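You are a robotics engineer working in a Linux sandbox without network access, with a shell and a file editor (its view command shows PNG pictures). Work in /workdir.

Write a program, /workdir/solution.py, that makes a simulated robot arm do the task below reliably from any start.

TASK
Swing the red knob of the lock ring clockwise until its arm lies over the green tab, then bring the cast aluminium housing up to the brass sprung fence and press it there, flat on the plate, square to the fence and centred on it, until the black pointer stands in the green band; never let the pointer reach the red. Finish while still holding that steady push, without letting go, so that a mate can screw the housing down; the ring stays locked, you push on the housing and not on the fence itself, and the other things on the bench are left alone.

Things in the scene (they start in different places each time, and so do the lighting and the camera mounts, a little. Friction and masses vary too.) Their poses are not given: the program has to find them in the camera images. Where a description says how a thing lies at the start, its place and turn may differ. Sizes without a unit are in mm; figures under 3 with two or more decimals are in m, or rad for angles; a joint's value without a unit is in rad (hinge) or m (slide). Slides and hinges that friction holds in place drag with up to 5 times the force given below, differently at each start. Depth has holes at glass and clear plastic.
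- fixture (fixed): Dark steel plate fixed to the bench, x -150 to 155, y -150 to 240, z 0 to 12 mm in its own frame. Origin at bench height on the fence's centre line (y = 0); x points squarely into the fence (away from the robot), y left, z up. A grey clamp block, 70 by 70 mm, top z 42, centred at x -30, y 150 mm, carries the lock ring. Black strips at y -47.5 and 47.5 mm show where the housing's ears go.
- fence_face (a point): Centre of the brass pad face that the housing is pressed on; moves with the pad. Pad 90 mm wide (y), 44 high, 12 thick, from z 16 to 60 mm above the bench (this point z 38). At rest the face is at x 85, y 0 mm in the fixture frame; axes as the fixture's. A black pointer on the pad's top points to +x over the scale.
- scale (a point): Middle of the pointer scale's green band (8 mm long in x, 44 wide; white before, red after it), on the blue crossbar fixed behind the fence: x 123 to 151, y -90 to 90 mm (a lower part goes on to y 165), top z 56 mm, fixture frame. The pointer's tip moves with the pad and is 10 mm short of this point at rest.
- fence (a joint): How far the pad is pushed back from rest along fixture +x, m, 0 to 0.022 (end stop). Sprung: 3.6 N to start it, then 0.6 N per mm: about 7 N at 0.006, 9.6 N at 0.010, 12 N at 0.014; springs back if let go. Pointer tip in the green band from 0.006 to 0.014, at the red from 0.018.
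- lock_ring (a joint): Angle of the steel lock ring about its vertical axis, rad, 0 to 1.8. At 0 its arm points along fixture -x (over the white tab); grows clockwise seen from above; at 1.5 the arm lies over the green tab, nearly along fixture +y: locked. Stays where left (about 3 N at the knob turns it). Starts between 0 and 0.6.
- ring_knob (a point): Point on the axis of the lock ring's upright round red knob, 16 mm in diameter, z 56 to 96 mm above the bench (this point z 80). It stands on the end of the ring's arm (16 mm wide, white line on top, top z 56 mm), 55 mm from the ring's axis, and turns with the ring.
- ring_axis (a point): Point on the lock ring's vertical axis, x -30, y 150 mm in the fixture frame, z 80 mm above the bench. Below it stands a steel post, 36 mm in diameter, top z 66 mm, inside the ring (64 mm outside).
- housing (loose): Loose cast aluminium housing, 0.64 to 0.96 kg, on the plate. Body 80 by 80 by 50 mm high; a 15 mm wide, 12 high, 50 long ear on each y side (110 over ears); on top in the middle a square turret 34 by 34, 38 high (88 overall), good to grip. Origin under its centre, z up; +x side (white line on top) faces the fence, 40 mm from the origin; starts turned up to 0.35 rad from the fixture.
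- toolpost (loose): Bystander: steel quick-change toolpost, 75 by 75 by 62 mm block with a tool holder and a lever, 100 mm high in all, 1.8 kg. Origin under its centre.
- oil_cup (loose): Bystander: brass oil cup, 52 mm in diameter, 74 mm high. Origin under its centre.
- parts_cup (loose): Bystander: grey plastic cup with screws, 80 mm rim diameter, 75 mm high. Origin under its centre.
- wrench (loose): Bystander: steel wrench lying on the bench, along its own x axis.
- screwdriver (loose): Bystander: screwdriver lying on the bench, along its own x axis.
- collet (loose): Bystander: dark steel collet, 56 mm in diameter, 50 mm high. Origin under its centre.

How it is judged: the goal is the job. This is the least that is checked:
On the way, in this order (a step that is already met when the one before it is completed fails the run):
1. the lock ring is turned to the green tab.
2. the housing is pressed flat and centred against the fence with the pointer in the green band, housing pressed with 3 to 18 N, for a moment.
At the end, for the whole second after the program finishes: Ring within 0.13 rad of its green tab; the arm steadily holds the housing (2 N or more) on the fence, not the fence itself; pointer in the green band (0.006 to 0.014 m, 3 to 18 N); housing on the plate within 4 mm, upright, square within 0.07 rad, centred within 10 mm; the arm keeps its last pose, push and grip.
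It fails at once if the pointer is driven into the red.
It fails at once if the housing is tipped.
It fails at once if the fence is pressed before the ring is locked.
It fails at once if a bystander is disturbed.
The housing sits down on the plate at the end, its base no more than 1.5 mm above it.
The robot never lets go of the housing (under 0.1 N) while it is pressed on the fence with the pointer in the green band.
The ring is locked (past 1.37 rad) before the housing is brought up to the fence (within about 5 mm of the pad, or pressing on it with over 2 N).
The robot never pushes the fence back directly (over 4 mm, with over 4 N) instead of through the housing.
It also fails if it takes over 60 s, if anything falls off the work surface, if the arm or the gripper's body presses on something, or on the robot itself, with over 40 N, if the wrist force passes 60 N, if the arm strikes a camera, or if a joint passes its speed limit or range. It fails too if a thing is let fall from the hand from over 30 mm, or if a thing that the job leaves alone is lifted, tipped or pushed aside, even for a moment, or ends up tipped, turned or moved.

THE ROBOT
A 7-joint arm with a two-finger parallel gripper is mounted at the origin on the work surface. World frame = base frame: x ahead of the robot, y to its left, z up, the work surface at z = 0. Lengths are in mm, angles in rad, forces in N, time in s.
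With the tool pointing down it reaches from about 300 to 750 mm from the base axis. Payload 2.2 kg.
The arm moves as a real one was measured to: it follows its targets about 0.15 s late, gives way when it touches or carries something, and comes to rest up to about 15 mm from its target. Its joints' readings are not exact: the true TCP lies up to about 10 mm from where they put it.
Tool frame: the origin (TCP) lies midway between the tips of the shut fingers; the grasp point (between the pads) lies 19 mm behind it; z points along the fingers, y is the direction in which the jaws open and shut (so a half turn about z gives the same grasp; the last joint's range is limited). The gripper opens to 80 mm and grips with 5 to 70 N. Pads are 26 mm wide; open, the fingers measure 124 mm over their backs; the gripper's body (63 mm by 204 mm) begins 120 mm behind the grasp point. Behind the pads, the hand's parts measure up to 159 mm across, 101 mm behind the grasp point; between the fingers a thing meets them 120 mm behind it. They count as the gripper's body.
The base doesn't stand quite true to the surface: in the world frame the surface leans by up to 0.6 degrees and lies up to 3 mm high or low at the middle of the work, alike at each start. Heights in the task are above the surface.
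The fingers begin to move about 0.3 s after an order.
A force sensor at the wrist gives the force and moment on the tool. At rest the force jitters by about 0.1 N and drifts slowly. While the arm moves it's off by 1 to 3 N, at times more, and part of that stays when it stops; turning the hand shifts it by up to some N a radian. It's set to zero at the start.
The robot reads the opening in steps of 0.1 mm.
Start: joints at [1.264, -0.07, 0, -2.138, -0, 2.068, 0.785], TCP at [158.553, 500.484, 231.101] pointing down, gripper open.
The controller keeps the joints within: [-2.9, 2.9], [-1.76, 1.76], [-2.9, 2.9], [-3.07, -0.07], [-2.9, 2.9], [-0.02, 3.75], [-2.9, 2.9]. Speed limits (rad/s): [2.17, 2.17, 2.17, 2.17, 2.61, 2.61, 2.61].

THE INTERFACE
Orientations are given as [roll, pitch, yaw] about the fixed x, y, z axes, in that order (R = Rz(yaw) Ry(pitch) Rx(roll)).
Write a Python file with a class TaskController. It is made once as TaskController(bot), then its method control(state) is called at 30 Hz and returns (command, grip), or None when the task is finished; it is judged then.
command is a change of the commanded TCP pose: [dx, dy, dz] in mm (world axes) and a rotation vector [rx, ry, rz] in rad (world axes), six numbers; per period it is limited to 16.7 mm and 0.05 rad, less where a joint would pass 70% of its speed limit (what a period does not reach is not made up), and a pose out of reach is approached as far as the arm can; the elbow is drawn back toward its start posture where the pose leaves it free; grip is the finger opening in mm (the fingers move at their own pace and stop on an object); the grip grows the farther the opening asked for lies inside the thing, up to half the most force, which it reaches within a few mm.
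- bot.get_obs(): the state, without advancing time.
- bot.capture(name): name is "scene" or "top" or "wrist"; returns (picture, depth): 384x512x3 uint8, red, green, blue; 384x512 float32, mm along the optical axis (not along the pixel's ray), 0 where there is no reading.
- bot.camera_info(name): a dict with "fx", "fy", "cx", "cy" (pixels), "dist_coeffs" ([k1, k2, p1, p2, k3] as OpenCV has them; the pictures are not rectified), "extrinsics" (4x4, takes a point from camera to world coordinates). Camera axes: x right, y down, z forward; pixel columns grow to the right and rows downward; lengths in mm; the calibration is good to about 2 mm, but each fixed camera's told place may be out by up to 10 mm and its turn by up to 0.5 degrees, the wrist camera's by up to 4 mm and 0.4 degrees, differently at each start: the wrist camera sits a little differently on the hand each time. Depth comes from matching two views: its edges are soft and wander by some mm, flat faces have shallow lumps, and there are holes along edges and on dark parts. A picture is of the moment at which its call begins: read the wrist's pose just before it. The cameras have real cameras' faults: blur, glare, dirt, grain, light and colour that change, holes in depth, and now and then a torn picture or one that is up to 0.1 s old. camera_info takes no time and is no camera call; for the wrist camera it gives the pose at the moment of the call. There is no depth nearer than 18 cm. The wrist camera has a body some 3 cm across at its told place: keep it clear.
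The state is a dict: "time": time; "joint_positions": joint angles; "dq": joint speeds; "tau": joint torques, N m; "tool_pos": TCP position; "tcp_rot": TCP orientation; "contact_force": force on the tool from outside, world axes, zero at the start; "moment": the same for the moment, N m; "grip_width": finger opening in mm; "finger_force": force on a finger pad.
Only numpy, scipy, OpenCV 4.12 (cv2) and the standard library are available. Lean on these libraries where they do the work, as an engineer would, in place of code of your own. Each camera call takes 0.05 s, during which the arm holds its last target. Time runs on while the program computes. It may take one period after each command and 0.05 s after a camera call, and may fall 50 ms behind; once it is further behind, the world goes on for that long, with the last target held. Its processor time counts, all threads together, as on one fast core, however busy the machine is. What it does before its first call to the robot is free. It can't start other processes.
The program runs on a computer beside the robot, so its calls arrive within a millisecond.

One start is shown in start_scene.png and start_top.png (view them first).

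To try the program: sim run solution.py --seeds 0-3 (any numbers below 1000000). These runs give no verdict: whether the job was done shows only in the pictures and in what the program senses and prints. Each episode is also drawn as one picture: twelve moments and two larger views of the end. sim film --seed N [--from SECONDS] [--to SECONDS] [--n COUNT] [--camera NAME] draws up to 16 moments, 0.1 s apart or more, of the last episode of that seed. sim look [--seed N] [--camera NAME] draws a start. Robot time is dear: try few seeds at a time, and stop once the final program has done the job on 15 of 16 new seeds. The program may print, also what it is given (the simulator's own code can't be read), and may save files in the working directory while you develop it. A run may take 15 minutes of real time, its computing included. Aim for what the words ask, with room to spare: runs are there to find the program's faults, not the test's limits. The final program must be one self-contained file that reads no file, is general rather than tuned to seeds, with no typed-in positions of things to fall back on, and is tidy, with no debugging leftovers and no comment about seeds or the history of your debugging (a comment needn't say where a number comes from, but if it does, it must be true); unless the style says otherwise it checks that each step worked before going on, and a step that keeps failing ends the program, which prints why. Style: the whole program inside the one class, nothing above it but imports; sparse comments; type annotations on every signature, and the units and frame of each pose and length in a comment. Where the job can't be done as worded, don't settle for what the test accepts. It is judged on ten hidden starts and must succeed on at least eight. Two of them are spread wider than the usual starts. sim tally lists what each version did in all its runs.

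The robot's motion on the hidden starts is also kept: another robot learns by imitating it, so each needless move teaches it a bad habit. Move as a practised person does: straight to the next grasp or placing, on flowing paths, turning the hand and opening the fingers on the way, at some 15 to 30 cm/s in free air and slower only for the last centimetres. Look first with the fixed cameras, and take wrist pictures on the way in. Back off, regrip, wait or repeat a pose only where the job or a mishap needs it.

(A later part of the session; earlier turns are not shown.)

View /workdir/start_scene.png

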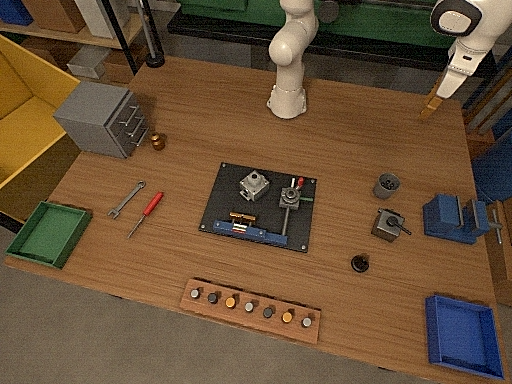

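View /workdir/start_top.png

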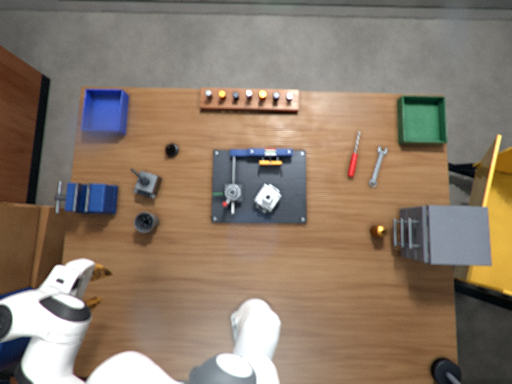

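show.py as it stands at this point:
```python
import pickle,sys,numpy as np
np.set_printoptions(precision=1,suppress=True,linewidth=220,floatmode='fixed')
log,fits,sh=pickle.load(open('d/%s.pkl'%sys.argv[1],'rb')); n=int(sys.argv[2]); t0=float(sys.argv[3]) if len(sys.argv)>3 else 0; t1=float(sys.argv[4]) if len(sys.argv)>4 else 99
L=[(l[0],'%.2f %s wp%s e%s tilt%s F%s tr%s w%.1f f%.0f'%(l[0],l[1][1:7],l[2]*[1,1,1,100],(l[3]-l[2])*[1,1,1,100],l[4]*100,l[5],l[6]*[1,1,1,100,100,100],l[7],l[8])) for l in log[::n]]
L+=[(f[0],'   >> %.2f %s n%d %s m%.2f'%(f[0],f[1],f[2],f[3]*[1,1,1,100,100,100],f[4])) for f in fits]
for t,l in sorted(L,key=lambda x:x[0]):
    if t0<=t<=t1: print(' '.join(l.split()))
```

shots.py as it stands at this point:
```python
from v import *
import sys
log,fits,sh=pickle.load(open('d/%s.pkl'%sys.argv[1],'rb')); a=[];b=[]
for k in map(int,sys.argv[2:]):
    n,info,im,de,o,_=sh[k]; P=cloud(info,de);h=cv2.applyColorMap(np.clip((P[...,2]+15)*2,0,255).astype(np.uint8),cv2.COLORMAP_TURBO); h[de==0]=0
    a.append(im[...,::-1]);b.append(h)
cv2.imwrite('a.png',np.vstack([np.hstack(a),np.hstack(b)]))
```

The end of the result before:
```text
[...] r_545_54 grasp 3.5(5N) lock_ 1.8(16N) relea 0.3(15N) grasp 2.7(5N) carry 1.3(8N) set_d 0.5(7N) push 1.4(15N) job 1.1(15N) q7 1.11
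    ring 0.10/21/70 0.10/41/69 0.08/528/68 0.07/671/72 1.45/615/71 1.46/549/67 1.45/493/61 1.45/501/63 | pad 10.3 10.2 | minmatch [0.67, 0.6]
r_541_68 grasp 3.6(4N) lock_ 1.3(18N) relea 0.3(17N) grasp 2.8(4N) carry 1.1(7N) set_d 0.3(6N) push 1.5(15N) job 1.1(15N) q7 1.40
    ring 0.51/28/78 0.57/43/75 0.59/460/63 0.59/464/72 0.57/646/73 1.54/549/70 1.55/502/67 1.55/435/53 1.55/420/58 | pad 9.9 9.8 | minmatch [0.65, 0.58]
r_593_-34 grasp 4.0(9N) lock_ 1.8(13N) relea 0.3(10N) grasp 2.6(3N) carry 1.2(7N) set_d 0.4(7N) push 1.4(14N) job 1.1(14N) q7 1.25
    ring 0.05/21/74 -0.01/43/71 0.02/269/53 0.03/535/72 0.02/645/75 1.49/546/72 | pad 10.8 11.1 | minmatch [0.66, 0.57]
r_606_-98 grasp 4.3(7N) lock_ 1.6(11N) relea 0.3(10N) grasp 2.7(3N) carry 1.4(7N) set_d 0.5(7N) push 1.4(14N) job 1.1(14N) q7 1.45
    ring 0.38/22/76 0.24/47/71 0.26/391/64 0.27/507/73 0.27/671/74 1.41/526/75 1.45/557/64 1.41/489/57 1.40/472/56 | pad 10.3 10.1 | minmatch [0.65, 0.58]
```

```bash
cd /workdir; python3 - <<'E'
import pickle,glob,os,numpy as np
np.set_printoptions(precision=1,suppress=True,linewidth=220)
A=lambda p:np.arctan2(p[1]-150,-30-p[0])
for f in sorted(glob.glob('d/r_*'),key=os.path.getmtime)[-12:]:
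    log,fits,sh=pickle.load(open(f,'rb'))
    L=[l for l in log if l[1]=='_lock_ring']; R=[l for l in log if l[1]=='_release']
    r=[x for x in fits if x[1]=='ring']; a=[x for x in r if x[0]<L[0][0]][-1]; b=[x for x in r if x[0]>L[0][0]][0]
    import cv2
    ax=[cv2.Rodrigues(x[3][3:])[0]@[-30,150,70]+x[3][:3] for x in fits if x[1]=='fix'][2:7]
    print(f,'start seen %.2f hand %.2f | break %.2f open %.2f seen %.2f'%(-a[3][5],A(L[1][3]),A(R[0][3]),A(R[-2][3]),-b[3][5]),'F',R[0][5],R[-3][5],*[(x-ax[2])[:2] for x in ax])
E
python3 show.py r_606_-98 2 4 7.6
for s in 0 1 4 5 7 9 10 8; do sim film --seed $s --from 12.9 --to 13 --n 1 --camera wrist; done | cut -d' ' -f2 > l.txt
python3 -c "
import cv2,numpy as np
r=[cv2.resize(cv2.imread(f.strip())[170:290,240:360],None,fx=4,fy=4,interpolation=cv2.INTER_CUBIC) for f in open('l.txt')]
cv2.imwrite('a.png',np.vstack([np.hstack(r[:4]),np.hstack(r[4:])]))"
```

View /workdir/a.png

```text
d/r_530_-88.pkl start seen 0.45 hand 0.46 | break 1.49 open 1.50 seen 1.48 F [-7.8 -2.8  2.2] [-1.7 -1.3 -1.1] [ 0.7 -0.2] [ 0.7 -0.3] [0. 0.] [1.4 1.6] [2.1 0.8]
d/r_578_-17.pkl start seen 0.17 hand 0.19 | break 1.49 open 1.51 seen 1.49 F [-9.8 -3.5  1.3] [-2.3 -1.9 -0.8] [ 0.5 -0.4] [ 0.3 -0.4] [0. 0.] [-1.6  3.6] [-1.   3.4]
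d/r_572_11.pkl start seen 0.33 hand 0.35 | break 1.48 open 1.52 seen 1.49 F [-5.  -1.9  0.1] [-1.4 -1.6 -0.1] [0.6 0. ] [ 0.3 -0.5] [0. 0.] [0.8 5. ] [2.2 5. ]
d/r_566_-51.pkl start seen 0.33 hand 0.36 | break 1.48 open 1.49 seen 1.47 F [-12.   -5.3   2.6] [-2.5 -1.3 -2.5] [ 9. -9.] [ 0.5 -0.3] [0. 0.] [0.2 2.2] [0.3 2.3]
d/r_539_31.pkl start seen 0.42 hand 0.43 | break 1.48 open 1.51 seen 1.49 F [-5.2 -3.4 -0.4] [-1.8 -1.4 -0.9] [0.5 0.3] [ 0.6 -0.1] [0. 0.] [0.5 1. ] [1.2 0.3]
d/r_600_-61.pkl start seen 0.53 hand 0.55 | break 1.48 open 1.49 seen 1.47 F [-9.5 -3.2  2.2] [-2.6 -1.2 -0.8] [ 1.  -0.3] [ 0.8 -0.4] [0. 0.] [1.6 0.5] [ 2.2 -0.1]
d/r_541_-18.pkl start seen 0.03 hand 0.05 | break 1.47 open 1.47 seen 1.44 F [-11.5  -4.3   2.3] [-2.8 -1.  -2. ] [ 0.8 -0.3] [ 0.5 -0.4] [0. 0.] [ 2.7 -0.9] [ 3.1 -2.3]
d/r_537_131.pkl start seen 0.48 hand 0.49 | break 1.47 open 1.49 seen 1.46 F [-12.5  -5.1   1.8] [-3.5 -2.2 -1.1] [0.6 0.2] [ 0.5 -0.1] [0. 0.] [1.5 1.3] [2.3 0.9]
d/r_545_54.pkl start seen 0.07 hand 0.09 | break 1.47 open 1.47 seen 1.45 F [-13.5  -4.8   2.2] [-2.9 -1.8 -2.1] [ 0.7 -0.2] [ 0.3 -0.3] [0. 0.] [0.2 4.2] [-0.6  3.3]
d/r_541_68.pkl start seen 0.57 hand 0.58 | break 1.48 open 1.47 seen 1.54 F [-16.4  -5.    2.9] [-5.  -1.3 -0.7] [ 1.1 -0.4] [ 0.7 -0.4] [0. 0.] [0.4 2.6] [-0.1  2.5]
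d/r_593_-34.pkl start seen 0.02 hand 0.03 | break 1.48 open 1.50 seen 1.49 F [-9.4 -2.6  1.1] [-1.8 -2.3 -1.6] [1.  0.1] [0.4 0. ] [0. 0.] [0.1 0.8] [0.6 0.1]
d/r_606_-98.pkl start seen 0.27 hand 0.30 | break 1.47 open 1.48 seen 1.41 F [-9.1 -3.1  2.4] [-2.2 -1.4 -1. ] [0.6 0.3] [ 0.3 -0.2] [0. 0.] [3.  4.8] [4.7 4.7]
4.02 grasp wp[-83.0 164.8 73.0 129.8] e[ 0.1 -0.9 -0.1 -0.3] tilt[-0.6 -1.0] F[0.2 0.2 0.5] tr[ 2.9 2.6 1.6 1.4 -1.3 0.6] w44.0 f0
4.08 grasp wp[-83.0 164.8 73.0 129.8] e[ 1.0 -0.7 -0.1 -0.3] tilt[-0.4 -0.7] F[0.0 0.2 0.3] tr[ 2.7 2.8 2.0 1.6 -1.4 0.7] w42.8 f0
4.15 grasp wp[-83.0 164.8 73.0 129.8] e[ 1.5 -0.3 -0.2 -0.3] tilt[-0.3 -0.5] F[0.2 0.2 0.3] tr[ 2.4 3.0 2.2 1.7 -1.5 0.8] w37.8 f0
4.22 grasp wp[-83.0 164.8 73.0 129.8] e[ 1.6 0.2 -0.4 -0.3] tilt[-0.3 -0.4] F[0.1 0.3 0.4] tr[ 2.0 3.1 2.5 1.8 -1.6 0.9] w31.5 f0
4.28 grasp wp[-83.0 164.8 73.0 129.8] e[ 1.5 0.8 -0.6 -0.2] tilt[-0.3 -0.2] F[0.0 0.2 0.3] tr[ 1.7 3.0 2.7 1.8 -1.6 0.9] w24.9 f0
4.35 grasp wp[-83.0 164.8 73.0 129.8] e[ 3.2 0.8 -0.3 -0.3] tilt[0.1 0.1] F[ 4.2 -2.2 -2.9] tr[ 1.1 2.9 2.8 1.8 -1.6 1.0] w18.4 f3
4.42 lock_r wp[-82.9 164.9 73.0 129.7] e[ 5.2 -0.4 -0.2 -0.3] tilt[0.7 0.3] F[2.2 1.4 0.1] tr[ 0.5 2.9 2.9 1.8 -1.5 1.1] w12.9 f35
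4.48 lock_r wp[-82.8 165.5 73.0 128.5] e[ 5.0 -0.9 -0.2 0.8] tilt[0.6 0.5] F[ 3.3 -1.3 -1.2] tr[ 0.7 2.4 2.8 1.7 -1.3 1.2] w12.9 f35
4.55 lock_r wp[-82.4 166.7 73.0 126.2] e[ 4.6 -2.1 -0.2 3.0] tilt[0.6 0.6] F[ 3.3 -1.1 -0.6] tr[ 0.9 2.1 2.8 1.6 -1.2 1.2] w12.9 f35
4.62 lock_r wp[-81.8 168.5 73.0 122.9] e[ 4.0 -3.8 -0.3 6.4] tilt[0.5 0.8] F[ 3.5 -1.6 -0.2] tr[ 1.1 1.8 2.8 1.4 -1.0 1.1] w12.9 f35
4.68 lock_r wp[-81.0 170.7 73.0 118.5] e[ 3.1 -6.0 -0.3 10.7] tilt[0.5 0.9] F[ 3.2 -2.1 -0.1] tr[ 1.5 1.8 2.8 1.3 -0.9 1.1] w12.9 f35
4.75 lock_r wp[-79.8 173.4 73.0 113.2] e[ 2.0 -8.5 -0.2 14.9] tilt[0.5 0.9] F[ 2.3 -4.2 0.5] tr[ 2.0 2.0 2.8 1.1 -0.7 1.0] w12.9 f35
4.82 lock_r wp[-78.2 176.4 73.0 107.0] e[ 0.6 -11.3 -0.1 18.5] tilt[0.5 1.0] F[ 3.0 -5.9 -1.0] tr[ 2.6 2.4 2.7 0.9 -0.6 0.9] w12.9 f35
4.88 lock_r wp[-76.3 179.7 73.0 100.1] e[ -1.2 -13.7 -0.0 21.7] tilt[0.5 1.0] F[ 3.9 -5.8 -4.8] tr[ 3.5 3.0 2.2 0.8 -0.4 0.9] w12.9 f35
4.95 lock_r wp[-74.0 183.0 73.0 92.6] e[ -2.7 -14.6 -0.0 24.5] tilt[0.7 1.1] F[ 2.7 -6.8 -3.5] tr[ 4.3 3.6 1.9 0.7 -0.3 0.8] w12.9 f35
5.02 lock_r wp[-71.2 186.4 73.0 84.7] e[ -3.9 -14.1 -0.0 26.7] tilt[0.9 1.2] F[-1.0 -8.9 -0.5] tr[ 4.9 4.0 1.7 0.5 -0.1 0.8] w12.9 f35
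5.08 lock_r wp[-68.1 189.7 73.0 76.4] e[ -5.2 -13.4 -0.0 28.3] tilt[1.1 1.3] F[-2.2 -9.2 0.6] tr[5.3 4.1 1.7 0.4 0.0 0.7] w12.9 f35
5.15 lock_r wp[-64.6 192.7 73.0 68.1] e[ -6.6 -12.9 0.0 29.4] tilt[1.2 1.3] F[-4.8 -9.3 0.1] tr[5.6 4.2 1.6 0.3 0.2 0.7] w12.9 f35
5.22 lock_r wp[-60.9 195.5 73.0 59.7] e[ -7.9 -12.1 0.1 30.2] tilt[1.3 1.2] F[-4.8 -8.5 0.4] tr[5.8 4.3 1.5 0.2 0.4 0.6] w12.9 f35
5.28 lock_r wp[-57.1 197.9 73.0 51.5] e[ -8.9 -10.9 0.1 30.5] tilt[1.3 1.0] F[-5.7 -9.4 0.6] tr[6.0 4.2 1.5 0.1 0.6 0.6] w12.9 f35
5.35 lock_r wp[-53.2 199.9 73.0 43.5] e[-9.5 -9.4 0.1 30.2] tilt[1.2 0.9] F[-5.8 -8.7 0.9] tr[6.2 3.9 1.5 0.0 0.7 0.6] w12.9 f35
5.42 lock_r wp[-49.4 201.5 73.0 36.1] e[-9.8 -7.9 0.0 29.4] tilt[1.1 0.8] F[-6.5 -7.8 -0.3] tr[ 6.3 3.6 1.5 -0.0 0.8 0.5] w12.9 f35
5.48 lock_r wp[-45.9 202.7 73.0 29.3] e[-9.8 -6.4 -0.0 28.0] tilt[0.9 0.7] F[-7.7 -6.8 1.5] tr[ 6.4 3.3 1.5 -0.1 0.9 0.5] w12.9 f35
5.55 lock_r wp[-42.6 203.5 73.0 23.2] e[-9.4 -5.0 -0.1 26.2] tilt[0.7 0.7] F[-8.8 -5.6 1.2] tr[ 6.4 3.1 1.6 -0.1 1.0 0.5] w12.9 f35
5.62 lock_r wp[-39.8 204.1 73.0 18.0] e[-8.6 -3.7 -0.1 24.0] tilt[0.6 0.6] F[-9.1 -4.5 1.6] tr[ 6.3 2.9 1.7 -0.1 1.1 0.5] w12.9 f35
5.68 lock_r wp[-37.5 204.5 73.0 13.7] e[-7.8 -3.5 -0.1 21.4] tilt[0.5 0.4] F[-8.6 -4.6 1.8] tr[ 6.3 2.6 1.8 -0.1 1.2 0.4] w12.9 f35
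>> 5.68 fix n15975 [611.4 -96.7 3.5 -0.3 -3.1 -18.5] m0.71
5.80 lock_r wp[-34.8 204.8 73.0 8.7] e[-5.8 -3.2 -0.1 16.4] tilt[0.4 0.0] F[-9.1 -3.8 2.1] tr[ 5.7 2.4 1.9 -0.1 1.2 0.4] w12.9 f35
5.87 lock_r wp[-34.0 204.9 73.0 7.3] e[-4.7 -3.4 -0.1 13.9] tilt[ 0.3 -0.1] F[-8.7 -3.0 1.2] tr[ 5.4 2.1 2.0 -0.1 1.2 0.4] w12.9 f35
5.93 lock_r wp[-33.9 204.9 73.0 7.1] e[-2.9 -3.2 -0.1 10.0] tilt[ 0.3 -0.2] F[-8.8 -3.0 2.1] tr[ 5.3 2.0 2.1 -0.0 1.3 0.5] w12.9 f35
6.00 releas wp[-33.9 204.9 73.0 7.1] e[-1.3 -3.1 -0.1 6.8] tilt[ 0.4 -0.3] F[-9.1 -3.1 2.4] tr[4.7 1.8 2.3 0.1 1.4 0.5] w12.9 f35
6.07 releas wp[-33.9 204.9 73.0 7.1] e[-0.3 -3.0 -0.1 4.9] tilt[ 0.4 -0.4] F[-8.7 -3.6 1.9] tr[3.8 1.6 2.5 0.2 1.4 0.6] w12.9 f35
6.13 releas wp[-33.9 204.9 73.0 7.1] e[-0.4 -3.0 -0.2 3.9] tilt[ 0.2 -0.4] F[-4.6 -3.7 -0.4] tr[3.2 1.4 2.6 0.3 1.5 0.6] w12.9 f35
6.20 releas wp[-33.9 204.9 73.0 7.1] e[-0.5 -3.2 -0.2 3.5] tilt[ 0.1 -0.5] F[-2.9 -2.7 -0.7] tr[2.8 1.2 2.5 0.4 1.5 0.7] w12.9 f35
6.27 releas wp[-33.9 204.9 73.0 7.1] e[-0.6 -3.3 -0.2 3.4] tilt[ 0.1 -0.5] F[-2.2 -1.4 -1.0] tr[2.6 1.1 2.4 0.5 1.5 0.6] w12.9 f35
6.33 releas wp[-33.9 204.9 73.0 7.1] e[-0.7 -3.3 -0.3 3.3] tilt[ 0.1 -0.5] F[-1.6 -0.9 -2.6] tr[2.4 1.0 2.2 0.6 1.5 0.5] w14.1 f5
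6.40 grasp wp[-33.9 204.9 74.2 7.1] e[-0.2 -2.7 -1.2 3.2] tilt[ 0.1 -0.3] F[-0.2 0.3 -0.4] tr[2.6 1.6 2.3 0.8 1.5 0.2] w19.0 f0
6.47 grasp wp[-33.9 204.9 77.6 7.1] e[ 1.2 -1.2 -3.5 2.9] tilt[ 0.3 -0.0] F[0.2 0.2 0.5] tr[ 2.4 2.0 2.2 0.8 1.6 -0.1] w25.3 f0
6.53 grasp wp[-33.9 204.9 83.0 7.1] e[ 2.5 0.5 -7.6 2.5] tilt[0.6 0.3] F[0.3 0.6 0.0] tr[ 2.0 2.0 2.1 0.8 1.6 -0.4] w31.9 f0
6.60 grasp wp[-33.9 204.9 89.9 7.1] e[ 3.5 2.1 -13.3 2.1] tilt[0.7 0.6] F[0.2 0.4 0.3] tr[ 1.3 1.7 2.3 0.7 1.6 -0.6] w37.9 f0
6.67 grasp wp[-33.9 204.9 97.7 7.1] e[ 4.3 3.2 -19.5 1.7] tilt[0.6 0.7] F[ 0.4 -0.1 -0.6] tr[ 0.7 1.4 2.7 0.6 1.6 -0.7] w40.2 f0
6.73 grasp wp[-33.9 204.9 105.9 7.1] e[ 5.2 4.0 -24.5 1.3] tilt[0.5 0.9] F[ 0.4 0.4 -1.1] tr[ 0.1 1.0 3.2 0.5 1.6 -0.8] w44.1 f0
6.80 grasp wp[-34.0 204.6 113.7 7.0] e[ 6.3 4.6 -26.4 1.2] tilt[0.4 0.9] F[ 0.9 0.5 -0.9] tr[-0.5 0.7 3.7 0.4 1.5 -0.8] w50.0 f0
6.87 grasp wp[-34.8 201.8 120.5 5.9] e[ 7.8 7.4 -24.6 2.2] tilt[0.5 0.9] F[0.3 0.4 0.2] tr[-1.1 0.4 4.1 0.3 1.4 -0.8] w56.6 f0
6.93 grasp wp[-36.4 196.2 125.7 3.7] e[ 9.4 12.8 -19.8 4.3] tilt[0.5 1.0] F[0.8 0.1 0.7] tr[-1.7 -0.0 4.2 0.2 1.3 -0.8] w60.6 f0
7.00 grasp wp[-38.7 188.0 129.0 0.4] e[ 10.7 19.8 -13.0 7.2] tilt[0.5 1.0] F[0.3 1.7 0.2] tr[-2.3 -0.5 3.9 0.1 1.3 -0.7] w61.6 f0
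>> 7.00 fix n16016 [612.6 -96.8 3.4 -0.4 -3.1 -18.9] m0.70
>> 7.00 ring n526 [ -30.0 150.0 0.0 0.0 0.0 -141.4] m0.75
7.12 grasp wp[-44.4 168.1 130.0 -7.5] e[14.5 32.3 -0.5 12.8] tilt[0.3 0.8] F[0.6 0.5 1.2] tr[-2.4 -0.7 3.2 0.1 1.2 -0.7] w62.0 f0
7.18 grasp wp[-48.4 154.2 130.0 -13.0] e[16.9 39.8 2.5 16.5] tilt[0.1 0.7] F[1.0 2.0 0.9] tr[-2.6 -1.0 2.5 0.0 1.1 -0.6] w62.0 f0
7.25 grasp wp[-52.8 139.0 130.0 -19.0] e[17.8 44.0 1.6 18.6] tilt[-0.5 0.3] F[1.6 1.1 0.2] tr[-2.6 -1.3 2.1 0.0 0.9 -0.5] w62.0 f0
7.32 grasp wp[-57.4 123.0 130.0 -25.3] e[17.1 43.6 -1.2 20.0] tilt[-1.6 -0.3] F[1.0 1.2 0.6] tr[-2.6 -1.4 1.8 0.0 0.8 -0.5] w62.0 f0
7.38 grasp wp[-62.0 106.9 130.0 -31.8] e[16.0 41.2 -3.7 20.9] tilt[-2.7 -0.8] F[ 0.4 0.8 -0.5] tr[-2.5 -1.3 1.6 0.0 0.6 -0.4] w62.0 f0
7.45 grasp wp[-66.5 91.0 130.0 -38.1] e[15.2 38.6 -4.6 21.3] tilt[-3.5 -1.1] F[ 0.2 1.2 -1.1] tr[-2.3 -1.2 1.5 0.0 0.5 -0.4] w62.0 f0
7.52 grasp wp[-70.9 75.9 130.0 -44.0] e[14.7 36.4 -4.3 21.1] tilt[-3.8 -1.1] F[0.7 0.1 1.2] tr[-2.2 -1.1 1.4 0.0 0.3 -0.3] w62.0 f0
7.58 grasp wp[-74.8 62.1 129.8 -49.5] e[13.6 34.1 -3.2 20.4] tilt[-3.7 -1.0] F[0.2 1.1 0.3] tr[-2.0 -0.9 1.3 0.1 0.2 -0.3] w62.0 f0
```

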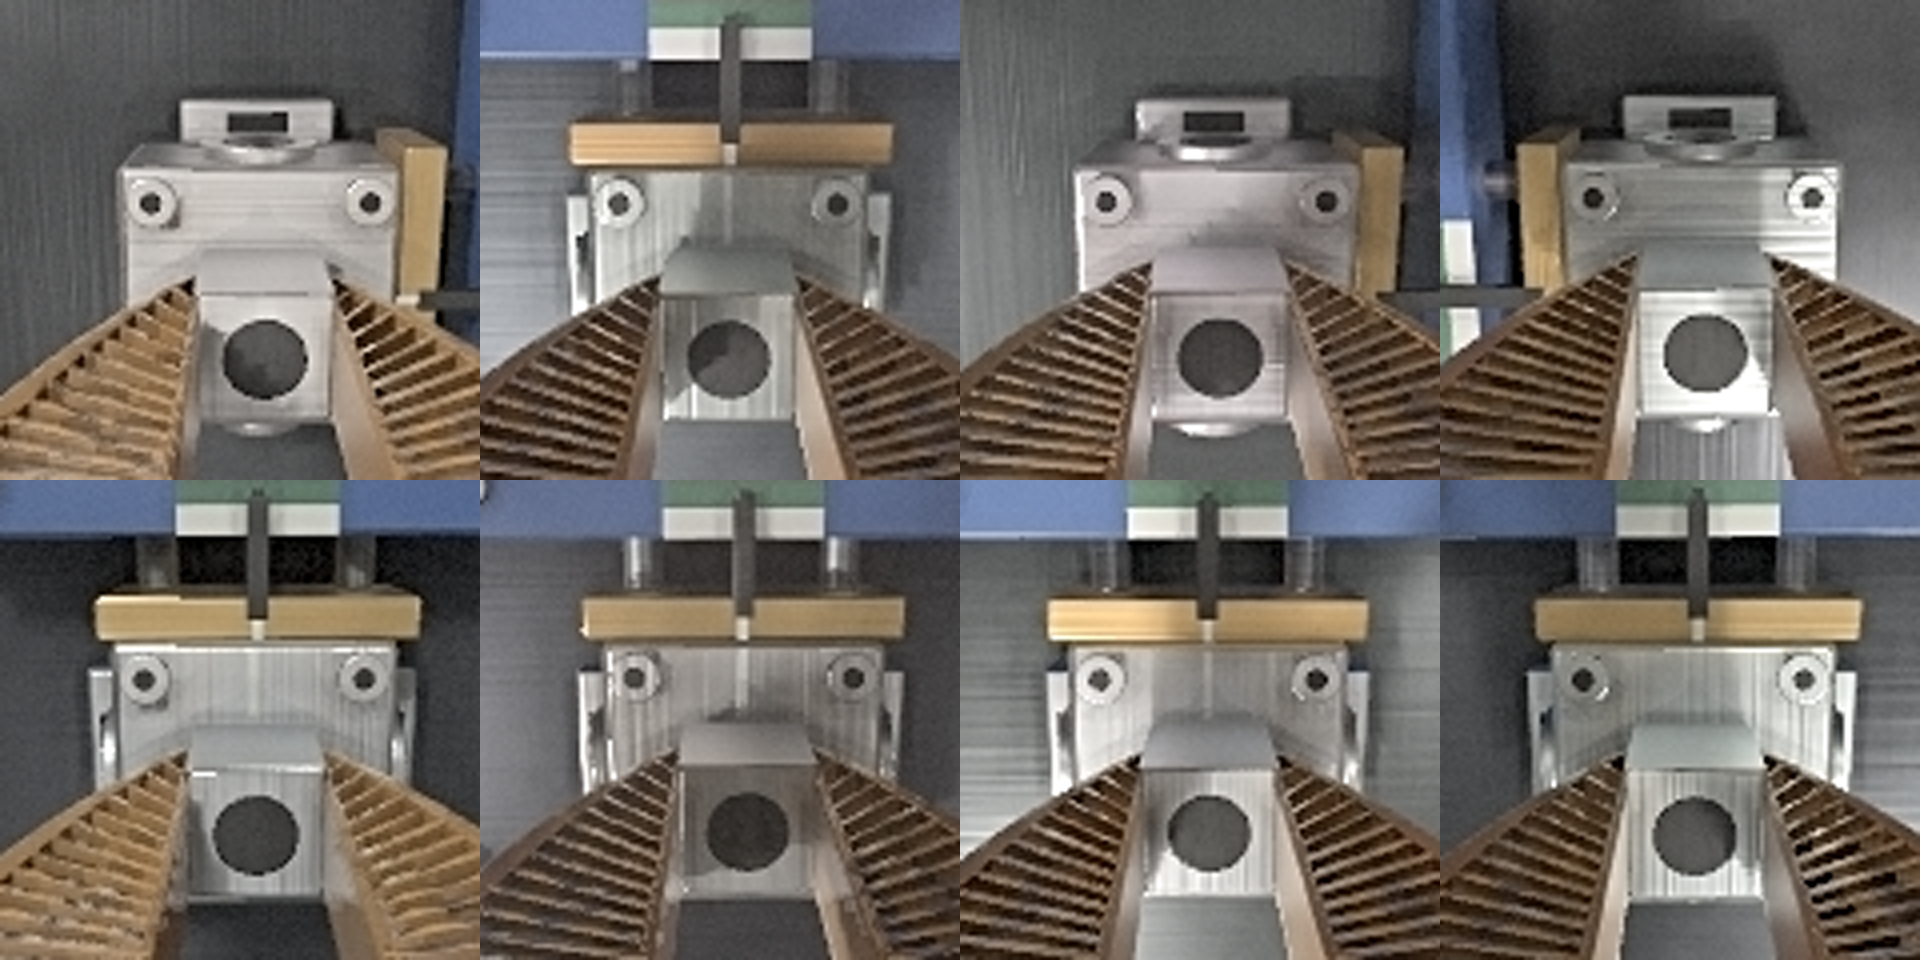

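```bash
cd /workdir; python3 show.py r_541_68 2 3.5 6.2; python3 shots.py r_541_68 4 5 6; cp a.png b.png
for s in 0 4 5; do for t in 7.7 8.0; do sim film --seed $s --from $t --to $t --n 1 --camera wrist; done; done | cut -d' ' -f2 > l.txt
python3 -c "
import cv2,numpy as np
r=[cv2.resize(cv2.imread(f.strip())[150:290,230:370],None,fx=4.5,fy=4.5,interpolation=cv2.INTER_CUBIC) for f in open('l.txt')]
cv2.imwrite('a.png',cv2.convertScaleAbs(np.maximum(np.vstack([np.hstack(r[::2]),np.hstack(r[1::2])]),100),alpha=1.65,beta=-165))"
```

View /workdir/a.png

View /workdir/b.png

```text
3.50 grasp wp[-76.3 179.8 73.0 99.9] e[-0.1 0.1 1.0 0.9] tilt[-0.1 -0.1] F[0.3 0.5 0.8] tr[ 3.4 4.5 2.1 1.6 -0.6 -1.8] w31.5 f0
3.57 grasp wp[-76.3 179.7 73.0 99.9] e[-0.3 0.5 0.9 0.7] tilt[-0.2 -0.0] F[0.2 0.2 0.6] tr[ 3.4 4.4 2.0 1.6 -0.6 -2.0] w24.9 f0
3.63 grasp wp[-76.3 179.7 73.0 99.9] e[-0.6 0.7 0.7 0.5] tilt[-0.3 0.1] F[0.1 0.5 0.4] tr[ 3.5 4.3 1.9 1.6 -0.6 -2.2] w18.4 f0
3.70 lock_r wp[-76.2 179.8 73.0 99.8] e[0.3 0.2 0.8 0.3] tilt[-0.2 0.2] F[-3.9 3.4 0.8] tr[ 3.3 4.3 1.9 1.5 -0.7 -2.2] w12.9 f35
3.77 lock_r wp[-75.8 180.4 73.0 98.4] e[-0.2 -0.3 0.6 1.4] tilt[-0.4 0.4] F[-1.2 -0.2 3.1] tr[ 3.2 4.2 2.2 1.5 -0.8 -2.3] w12.9 f35
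3.83 lock_r wp[-75.0 181.6 73.0 95.8] e[-1.1 -1.4 0.6 3.9] tilt[-0.5 0.4] F[-0.0 -1.7 3.0] tr[ 3.3 4.1 2.5 1.3 -0.8 -2.3] w12.9 f35
3.90 lock_r wp[-73.7 183.4 73.0 91.9] e[-2.4 -3.0 0.7 7.2] tilt[-0.5 0.5] F[-0.4 -2.7 2.8] tr[ 3.4 4.1 2.7 1.2 -0.9 -2.3] w12.9 f35
3.97 lock_r wp[-72.0 185.5 73.0 86.9] e[-4.0 -5.1 0.7 10.8] tilt[-0.5 0.6] F[-1.3 -4.0 3.5] tr[ 3.7 4.2 3.0 1.1 -1.0 -2.3] w12.9 f35
4.03 lock_r wp[-69.8 187.9 73.0 81.0] e[-6.2 -7.3 0.8 14.5] tilt[-0.5 0.6] F[-1.0 -4.7 0.9] tr[ 4.2 4.5 3.2 0.9 -1.0 -2.3] w12.9 f35
4.10 lock_r wp[-67.2 190.5 73.0 74.2] e[-8.7 -9.6 0.9 17.9] tilt[-0.4 0.6] F[-1.9 -6.6 -0.9] tr[ 5.0 4.9 3.0 0.8 -1.0 -2.3] w12.9 f35
4.17 lock_r wp[-64.1 193.2 73.0 66.9] e[-11.3 -11.4 1.0 20.9] tilt[-0.3 0.6] F[-4.5 -7.4 -0.4] tr[ 5.8 5.5 2.9 0.7 -1.1 -2.2] w12.9 f35
4.23 lock_r wp[-60.7 195.7 73.0 59.2] e[-13.4 -11.9 1.0 23.3] tilt[-0.2 0.7] F[-5.7 -6.8 -1.1] tr[ 6.7 6.2 2.7 0.6 -1.0 -2.1] w12.9 f35
4.30 lock_r wp[-57.0 197.9 73.0 51.3] e[-14.4 -10.6 1.0 25.1] tilt[0.2 0.8] F[-8.2 -7.9 -0.5] tr[ 7.4 6.7 2.5 0.5 -0.9 -2.0] w12.9 f35
4.37 lock_r wp[-53.1 199.9 73.0 43.4] e[-15.0 -8.8 0.9 26.0] tilt[0.5 0.9] F[-8.6 -8.3 2.8] tr[ 8.0 6.9 2.7 0.4 -0.8 -1.9] w12.9 f35
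4.43 lock_r wp[-49.3 201.5 73.0 35.9] e[-15.5 -7.3 0.9 26.1] tilt[0.7 0.8] F[-10.6 -8.0 2.2] tr[ 8.6 7.0 2.8 0.3 -0.7 -1.8] w12.9 f35
4.50 lock_r wp[-45.6 202.7 73.0 28.8] e[-15.6 -5.5 0.8 25.5] tilt[0.7 0.7] F[-11.9 -9.7 2.8] tr[ 9.1 7.0 3.0 0.3 -0.5 -1.7] w12.9 f35
4.57 lock_r wp[-42.3 203.6 73.0 22.5] e[-15.1 -3.8 0.8 24.1] tilt[0.6 0.6] F[-13.7 -8.5 2.7] tr[ 9.6 6.9 3.1 0.2 -0.4 -1.7] w12.9 f35
4.63 lock_r wp[-39.4 204.2 73.0 17.1] e[-13.8 -2.1 0.7 22.0] tilt[0.6 0.7] F[-15.3 -7.6 3.3] tr[10.1 6.7 3.3 0.2 -0.3 -1.6] w12.9 f35
>> 4.67 fix n16465 [547.2 67.2 1.8 -0.1 -3.4 -31.8] m0.71
4.75 lock_r wp[-35.6 204.7 73.0 10.2] e[-11.0 -0.7 0.6 19.2] tilt[0.6 0.7] F[-15.6 -6.1 2.7] tr[10.0 6.3 3.5 0.1 -0.1 -1.5] w12.9 f35
4.82 lock_r wp[-34.4 204.8 73.0 8.0] e[-9.4 -0.4 0.6 17.9] tilt[0.7 0.5] F[-16.0 -7.3 4.0] tr[ 9.8 5.8 3.7 0.1 -0.0 -1.4] w12.9 f35
4.88 lock_r wp[-33.9 204.9 73.0 7.1] e[-7.4 -0.2 0.6 14.1] tilt[0.7 0.4] F[-15.8 -5.4 2.7] tr[ 9.8 5.4 3.9 0.0 0.1 -1.4] w12.9 f35
4.95 lock_r wp[-33.9 204.9 73.0 7.1] e[-4.7 0.3 0.5 9.2] tilt[0.9 0.2] F[-15.5 -5.5 2.5] tr[ 9.8 5.1 4.1 0.0 0.3 -1.3] w12.9 f35
5.02 lock_r wp[-33.9 204.9 73.0 7.1] e[-2.7 0.5 0.4 5.5] tilt[ 0.9 -0.1] F[-15.9 -5.9 3.0] tr[ 9.7 4.7 4.3 0.1 0.5 -1.2] w12.9 f35
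5.08 releas wp[-33.9 204.9 73.0 7.1] e[-1.4 0.6 0.4 3.3] tilt[ 0.8 -0.3] F[-16.4 -5.0 2.9] tr[ 8.8 4.5 4.6 0.2 0.7 -1.1] w12.9 f35
5.15 releas wp[-33.9 204.9 73.0 7.1] e[-0.9 0.6 0.4 2.1] tilt[ 0.7 -0.5] F[-16.0 -4.0 2.5] tr[ 7.3 4.6 4.8 0.3 0.8 -1.0] w12.9 f35
5.22 releas wp[-33.9 204.9 73.0 7.1] e[-1.2 0.5 0.3 1.6] tilt[ 0.6 -0.6] F[-10.3 -1.6 -0.7] tr[ 6.1 4.7 4.8 0.5 0.9 -0.7] w12.9 f35
5.28 releas wp[-33.9 204.9 73.0 7.1] e[-1.5 0.5 0.3 1.5] tilt[ 0.5 -0.6] F[-6.6 -1.3 -0.7] tr[ 5.5 4.8 4.7 0.7 0.9 -0.5] w12.9 f35
5.35 releas wp[-33.9 204.9 73.0 7.1] e[-1.6 0.5 0.2 1.5] tilt[ 0.4 -0.6] F[-5.0 -1.3 -0.7] tr[ 4.9 4.8 4.6 0.9 1.0 -0.4] w12.9 f35
5.42 releas wp[-33.9 204.9 73.0 7.1] e[-1.9 0.5 0.2 1.5] tilt[ 0.3 -0.6] F[-5.6 -1.0 0.9] tr[ 4.5 4.8 4.6 1.0 1.0 -0.3] w14.1 f5
5.48 grasp wp[-33.9 204.9 74.2 7.1] e[-1.1 1.2 -0.3 1.4] tilt[ 0.2 -0.4] F[-0.2 1.0 -0.3] tr[ 4.7 4.5 4.5 1.2 1.1 -0.3] w19.0 f0
5.55 grasp wp[-33.9 204.9 77.6 7.1] e[ 1.4 2.3 -1.8 1.2] tilt[0.5 0.1] F[-0.2 1.2 0.7] tr[ 4.4 4.1 4.1 1.2 1.1 -0.3] w25.3 f0
5.62 grasp wp[-33.9 204.9 83.0 7.1] e[ 3.8 2.9 -5.6 0.9] tilt[0.6 0.5] F[-0.0 0.8 0.6] tr[ 3.5 3.7 3.6 1.1 1.2 -0.4] w31.9 f0
5.68 grasp wp[-33.9 204.9 89.9 7.1] e[ 5.2 3.2 -11.7 0.7] tilt[0.7 0.8] F[-0.0 0.1 0.0] tr[ 2.6 3.3 3.4 1.0 1.3 -0.4] w38.1 f0
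5.75 grasp wp[-33.9 204.9 97.7 7.1] e[ 5.8 4.0 -18.6 0.7] tilt[0.6 1.0] F[-0.0 -0.2 -0.1] tr[ 1.6 2.8 3.6 0.8 1.3 -0.4] w40.2 f0
5.82 grasp wp[-33.9 204.9 105.9 7.1] e[ 5.6 5.5 -24.1 0.8] tilt[0.5 1.2] F[ 0.1 -0.3 -0.9] tr[ 0.8 2.3 4.0 0.7 1.3 -0.4] w44.1 f0
5.88 grasp wp[-33.8 204.5 113.7 7.1] e[ 5.0 7.5 -26.2 1.0] tilt[0.3 1.4] F[ 0.5 0.3 -0.9] tr[ 0.2 1.7 4.4 0.5 1.2 -0.4] w50.0 f0
5.95 grasp wp[-33.4 201.6 120.5 7.0] e[ 4.2 11.6 -24.3 1.3] tilt[0.2 1.5] F[ 0.3 0.9 -0.5] tr[-0.5 1.0 4.7 0.4 1.2 -0.5] w56.6 f0
6.02 grasp wp[-32.4 195.5 125.7 6.8] e[ 2.9 17.7 -19.2 1.5] tilt[0.2 1.6] F[-0.1 0.7 -0.3] tr[-1.0 0.3 4.7 0.2 1.1 -0.5] w60.6 f0
6.08 grasp wp[-30.9 186.5 129.0 6.6] e[ 1.5 24.8 -12.1 1.4] tilt[0.3 1.5] F[-1.4 1.6 1.1] tr[-1.5 -0.5 4.4 0.1 1.1 -0.6] w61.6 f0
>> 6.08 fix n16068 [556.9 65.9 1.9 -0.6 -3.0 -24.9] m0.69
>> 6.08 ring n549 [ -30.0 150.0 0.0 0.0 0.0 -153.7] m0.70
6.20 grasp wp[-27.3 164.3 130.0 6.0] e[ 0.4 37.9 0.3 1.0] tilt[0.2 1.1] F[-0.2 0.8 2.0] tr[-1.6 -0.8 3.5 0.1 1.0 -0.6] w62.0 f0
```

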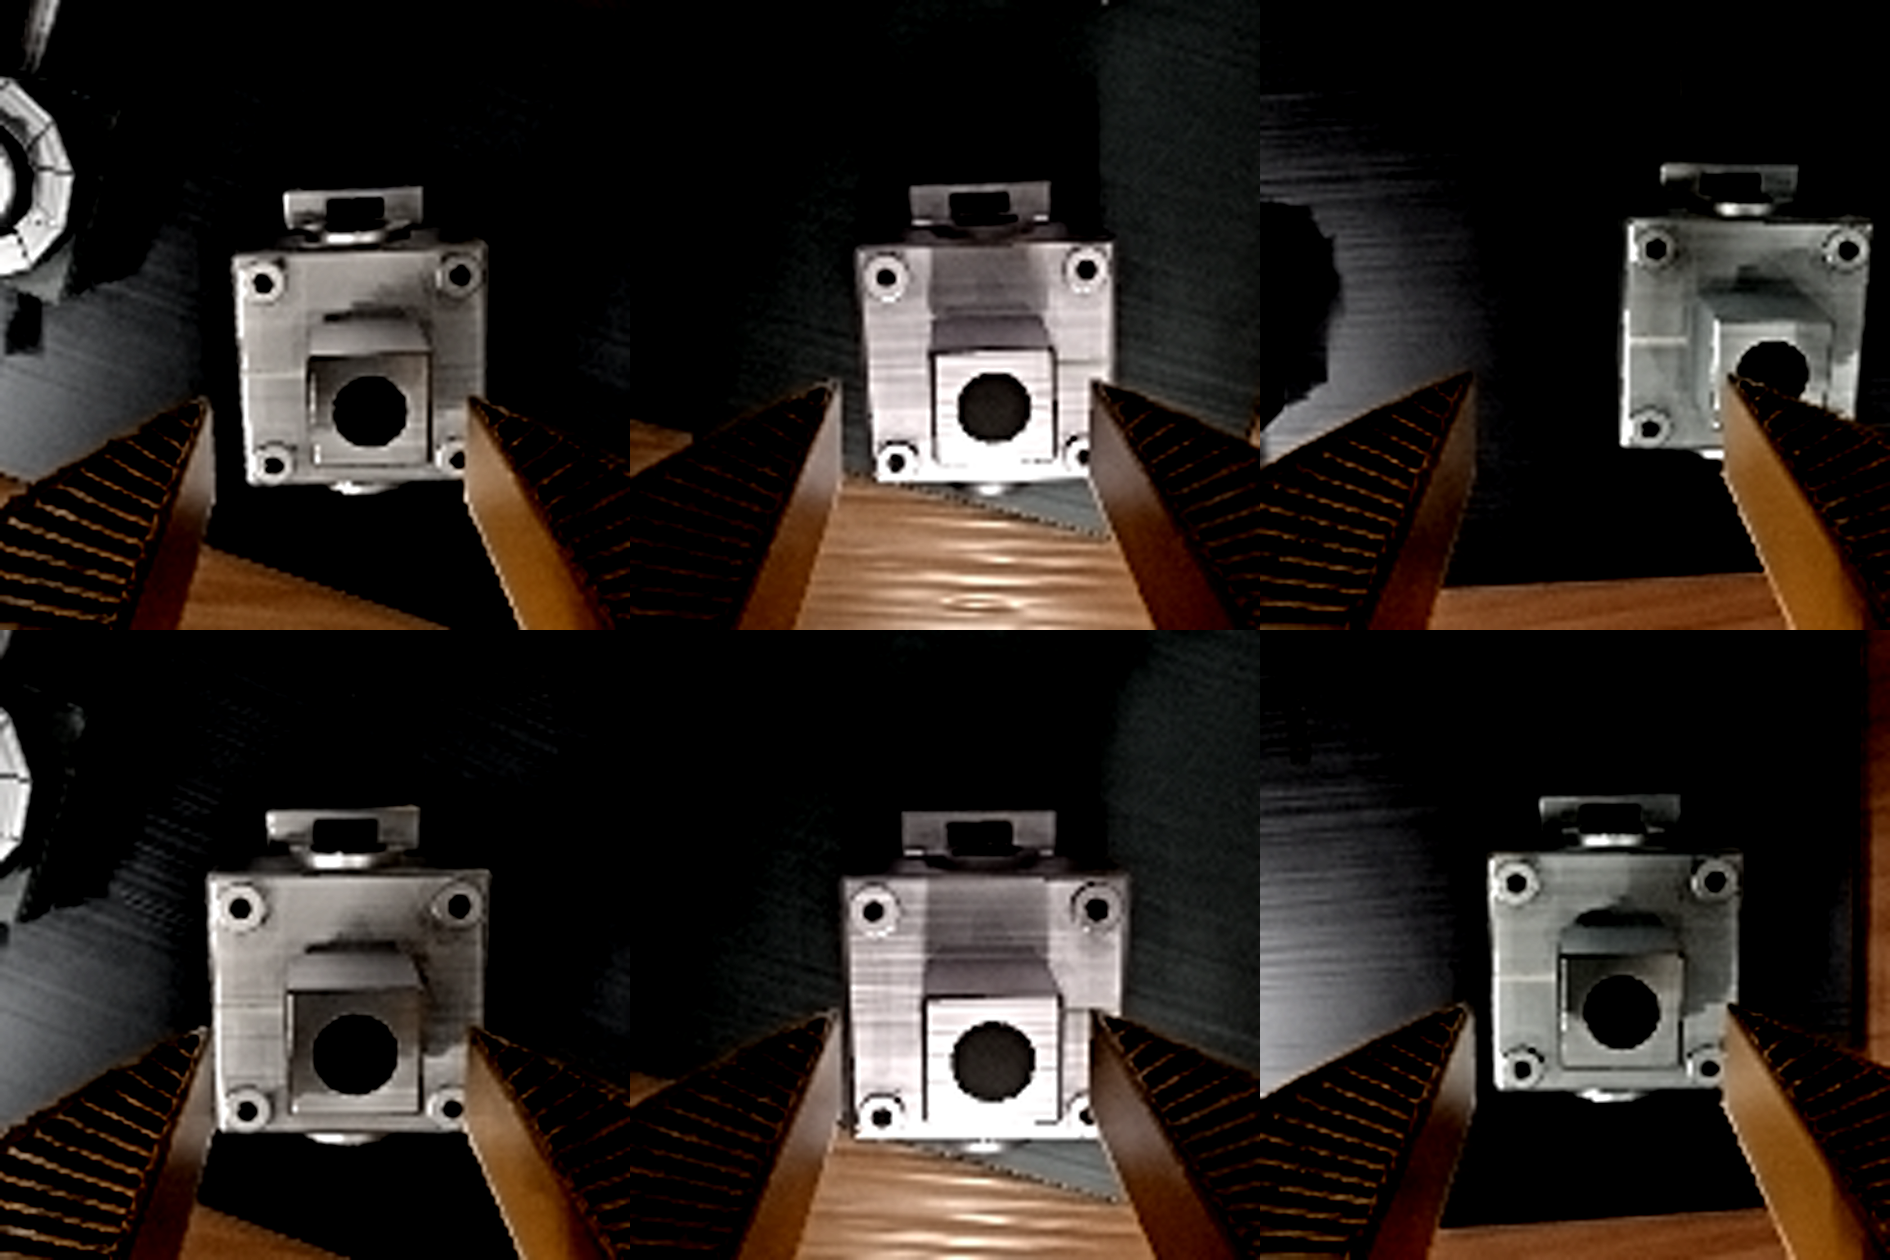

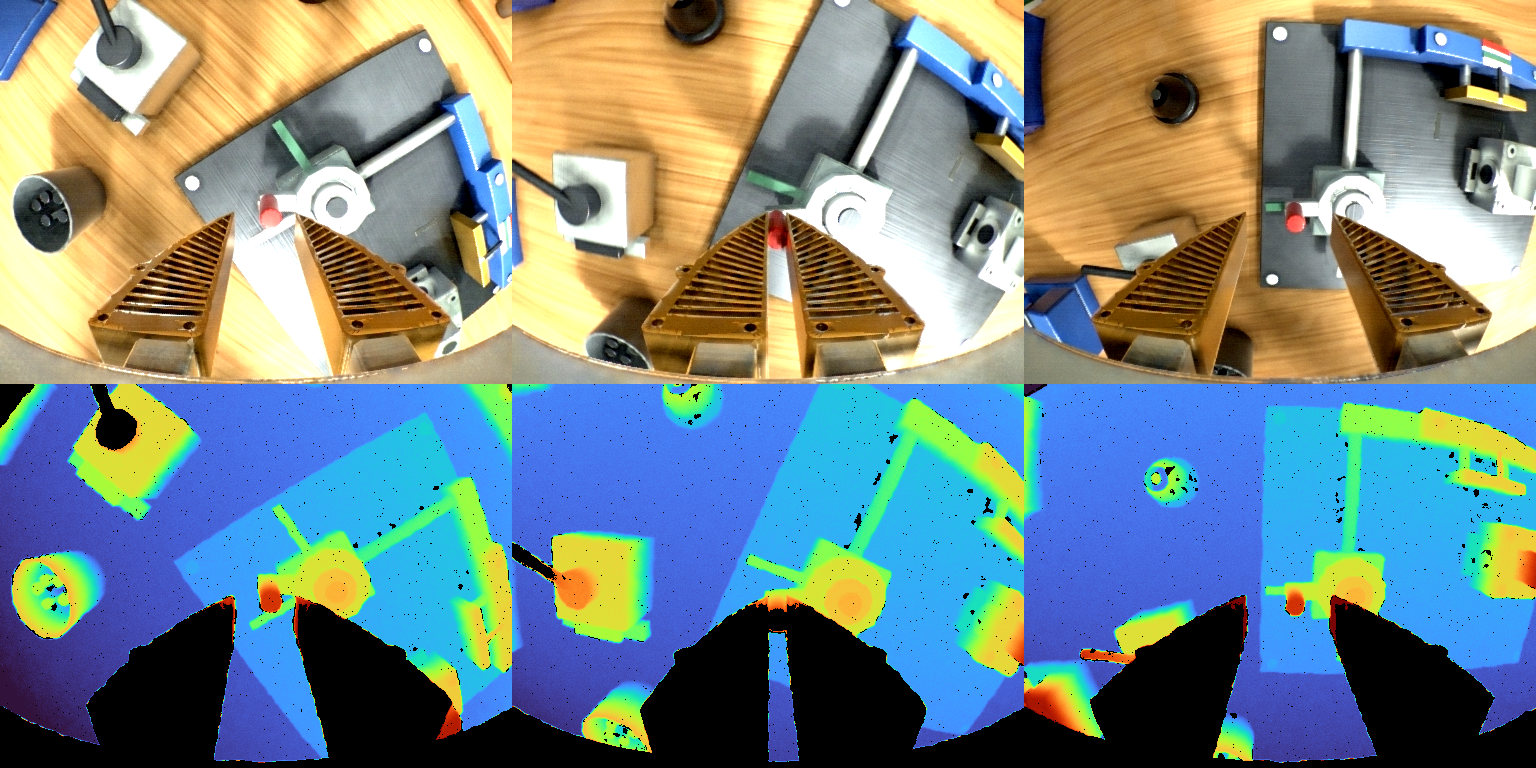

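```bash
cd /workdir; for t in 7.1 7.3 7.5 7.85 8.15 8.4; do sim film --seed 0 --from $t --to $t --n 1 --camera wrist; done | cut -d' ' -f2 > l.txt
python3 -c "
import cv2,numpy as np
r=[cv2.resize(cv2.imread(f.strip())[170:290,x:x+120],None,fx=5.3,fy=5.3,interpolation=cv2.INTER_CUBIC) for f,x in zip(open('l.txt'),(320,290,260,245,245,245))]
cv2.imwrite('a.png',cv2.convertScaleAbs(np.maximum(np.vstack([np.hstack(r[:3]),np.hstack(r[3:])]),130),alpha=2.4,beta=-312))"
```

View /workdir/a.png

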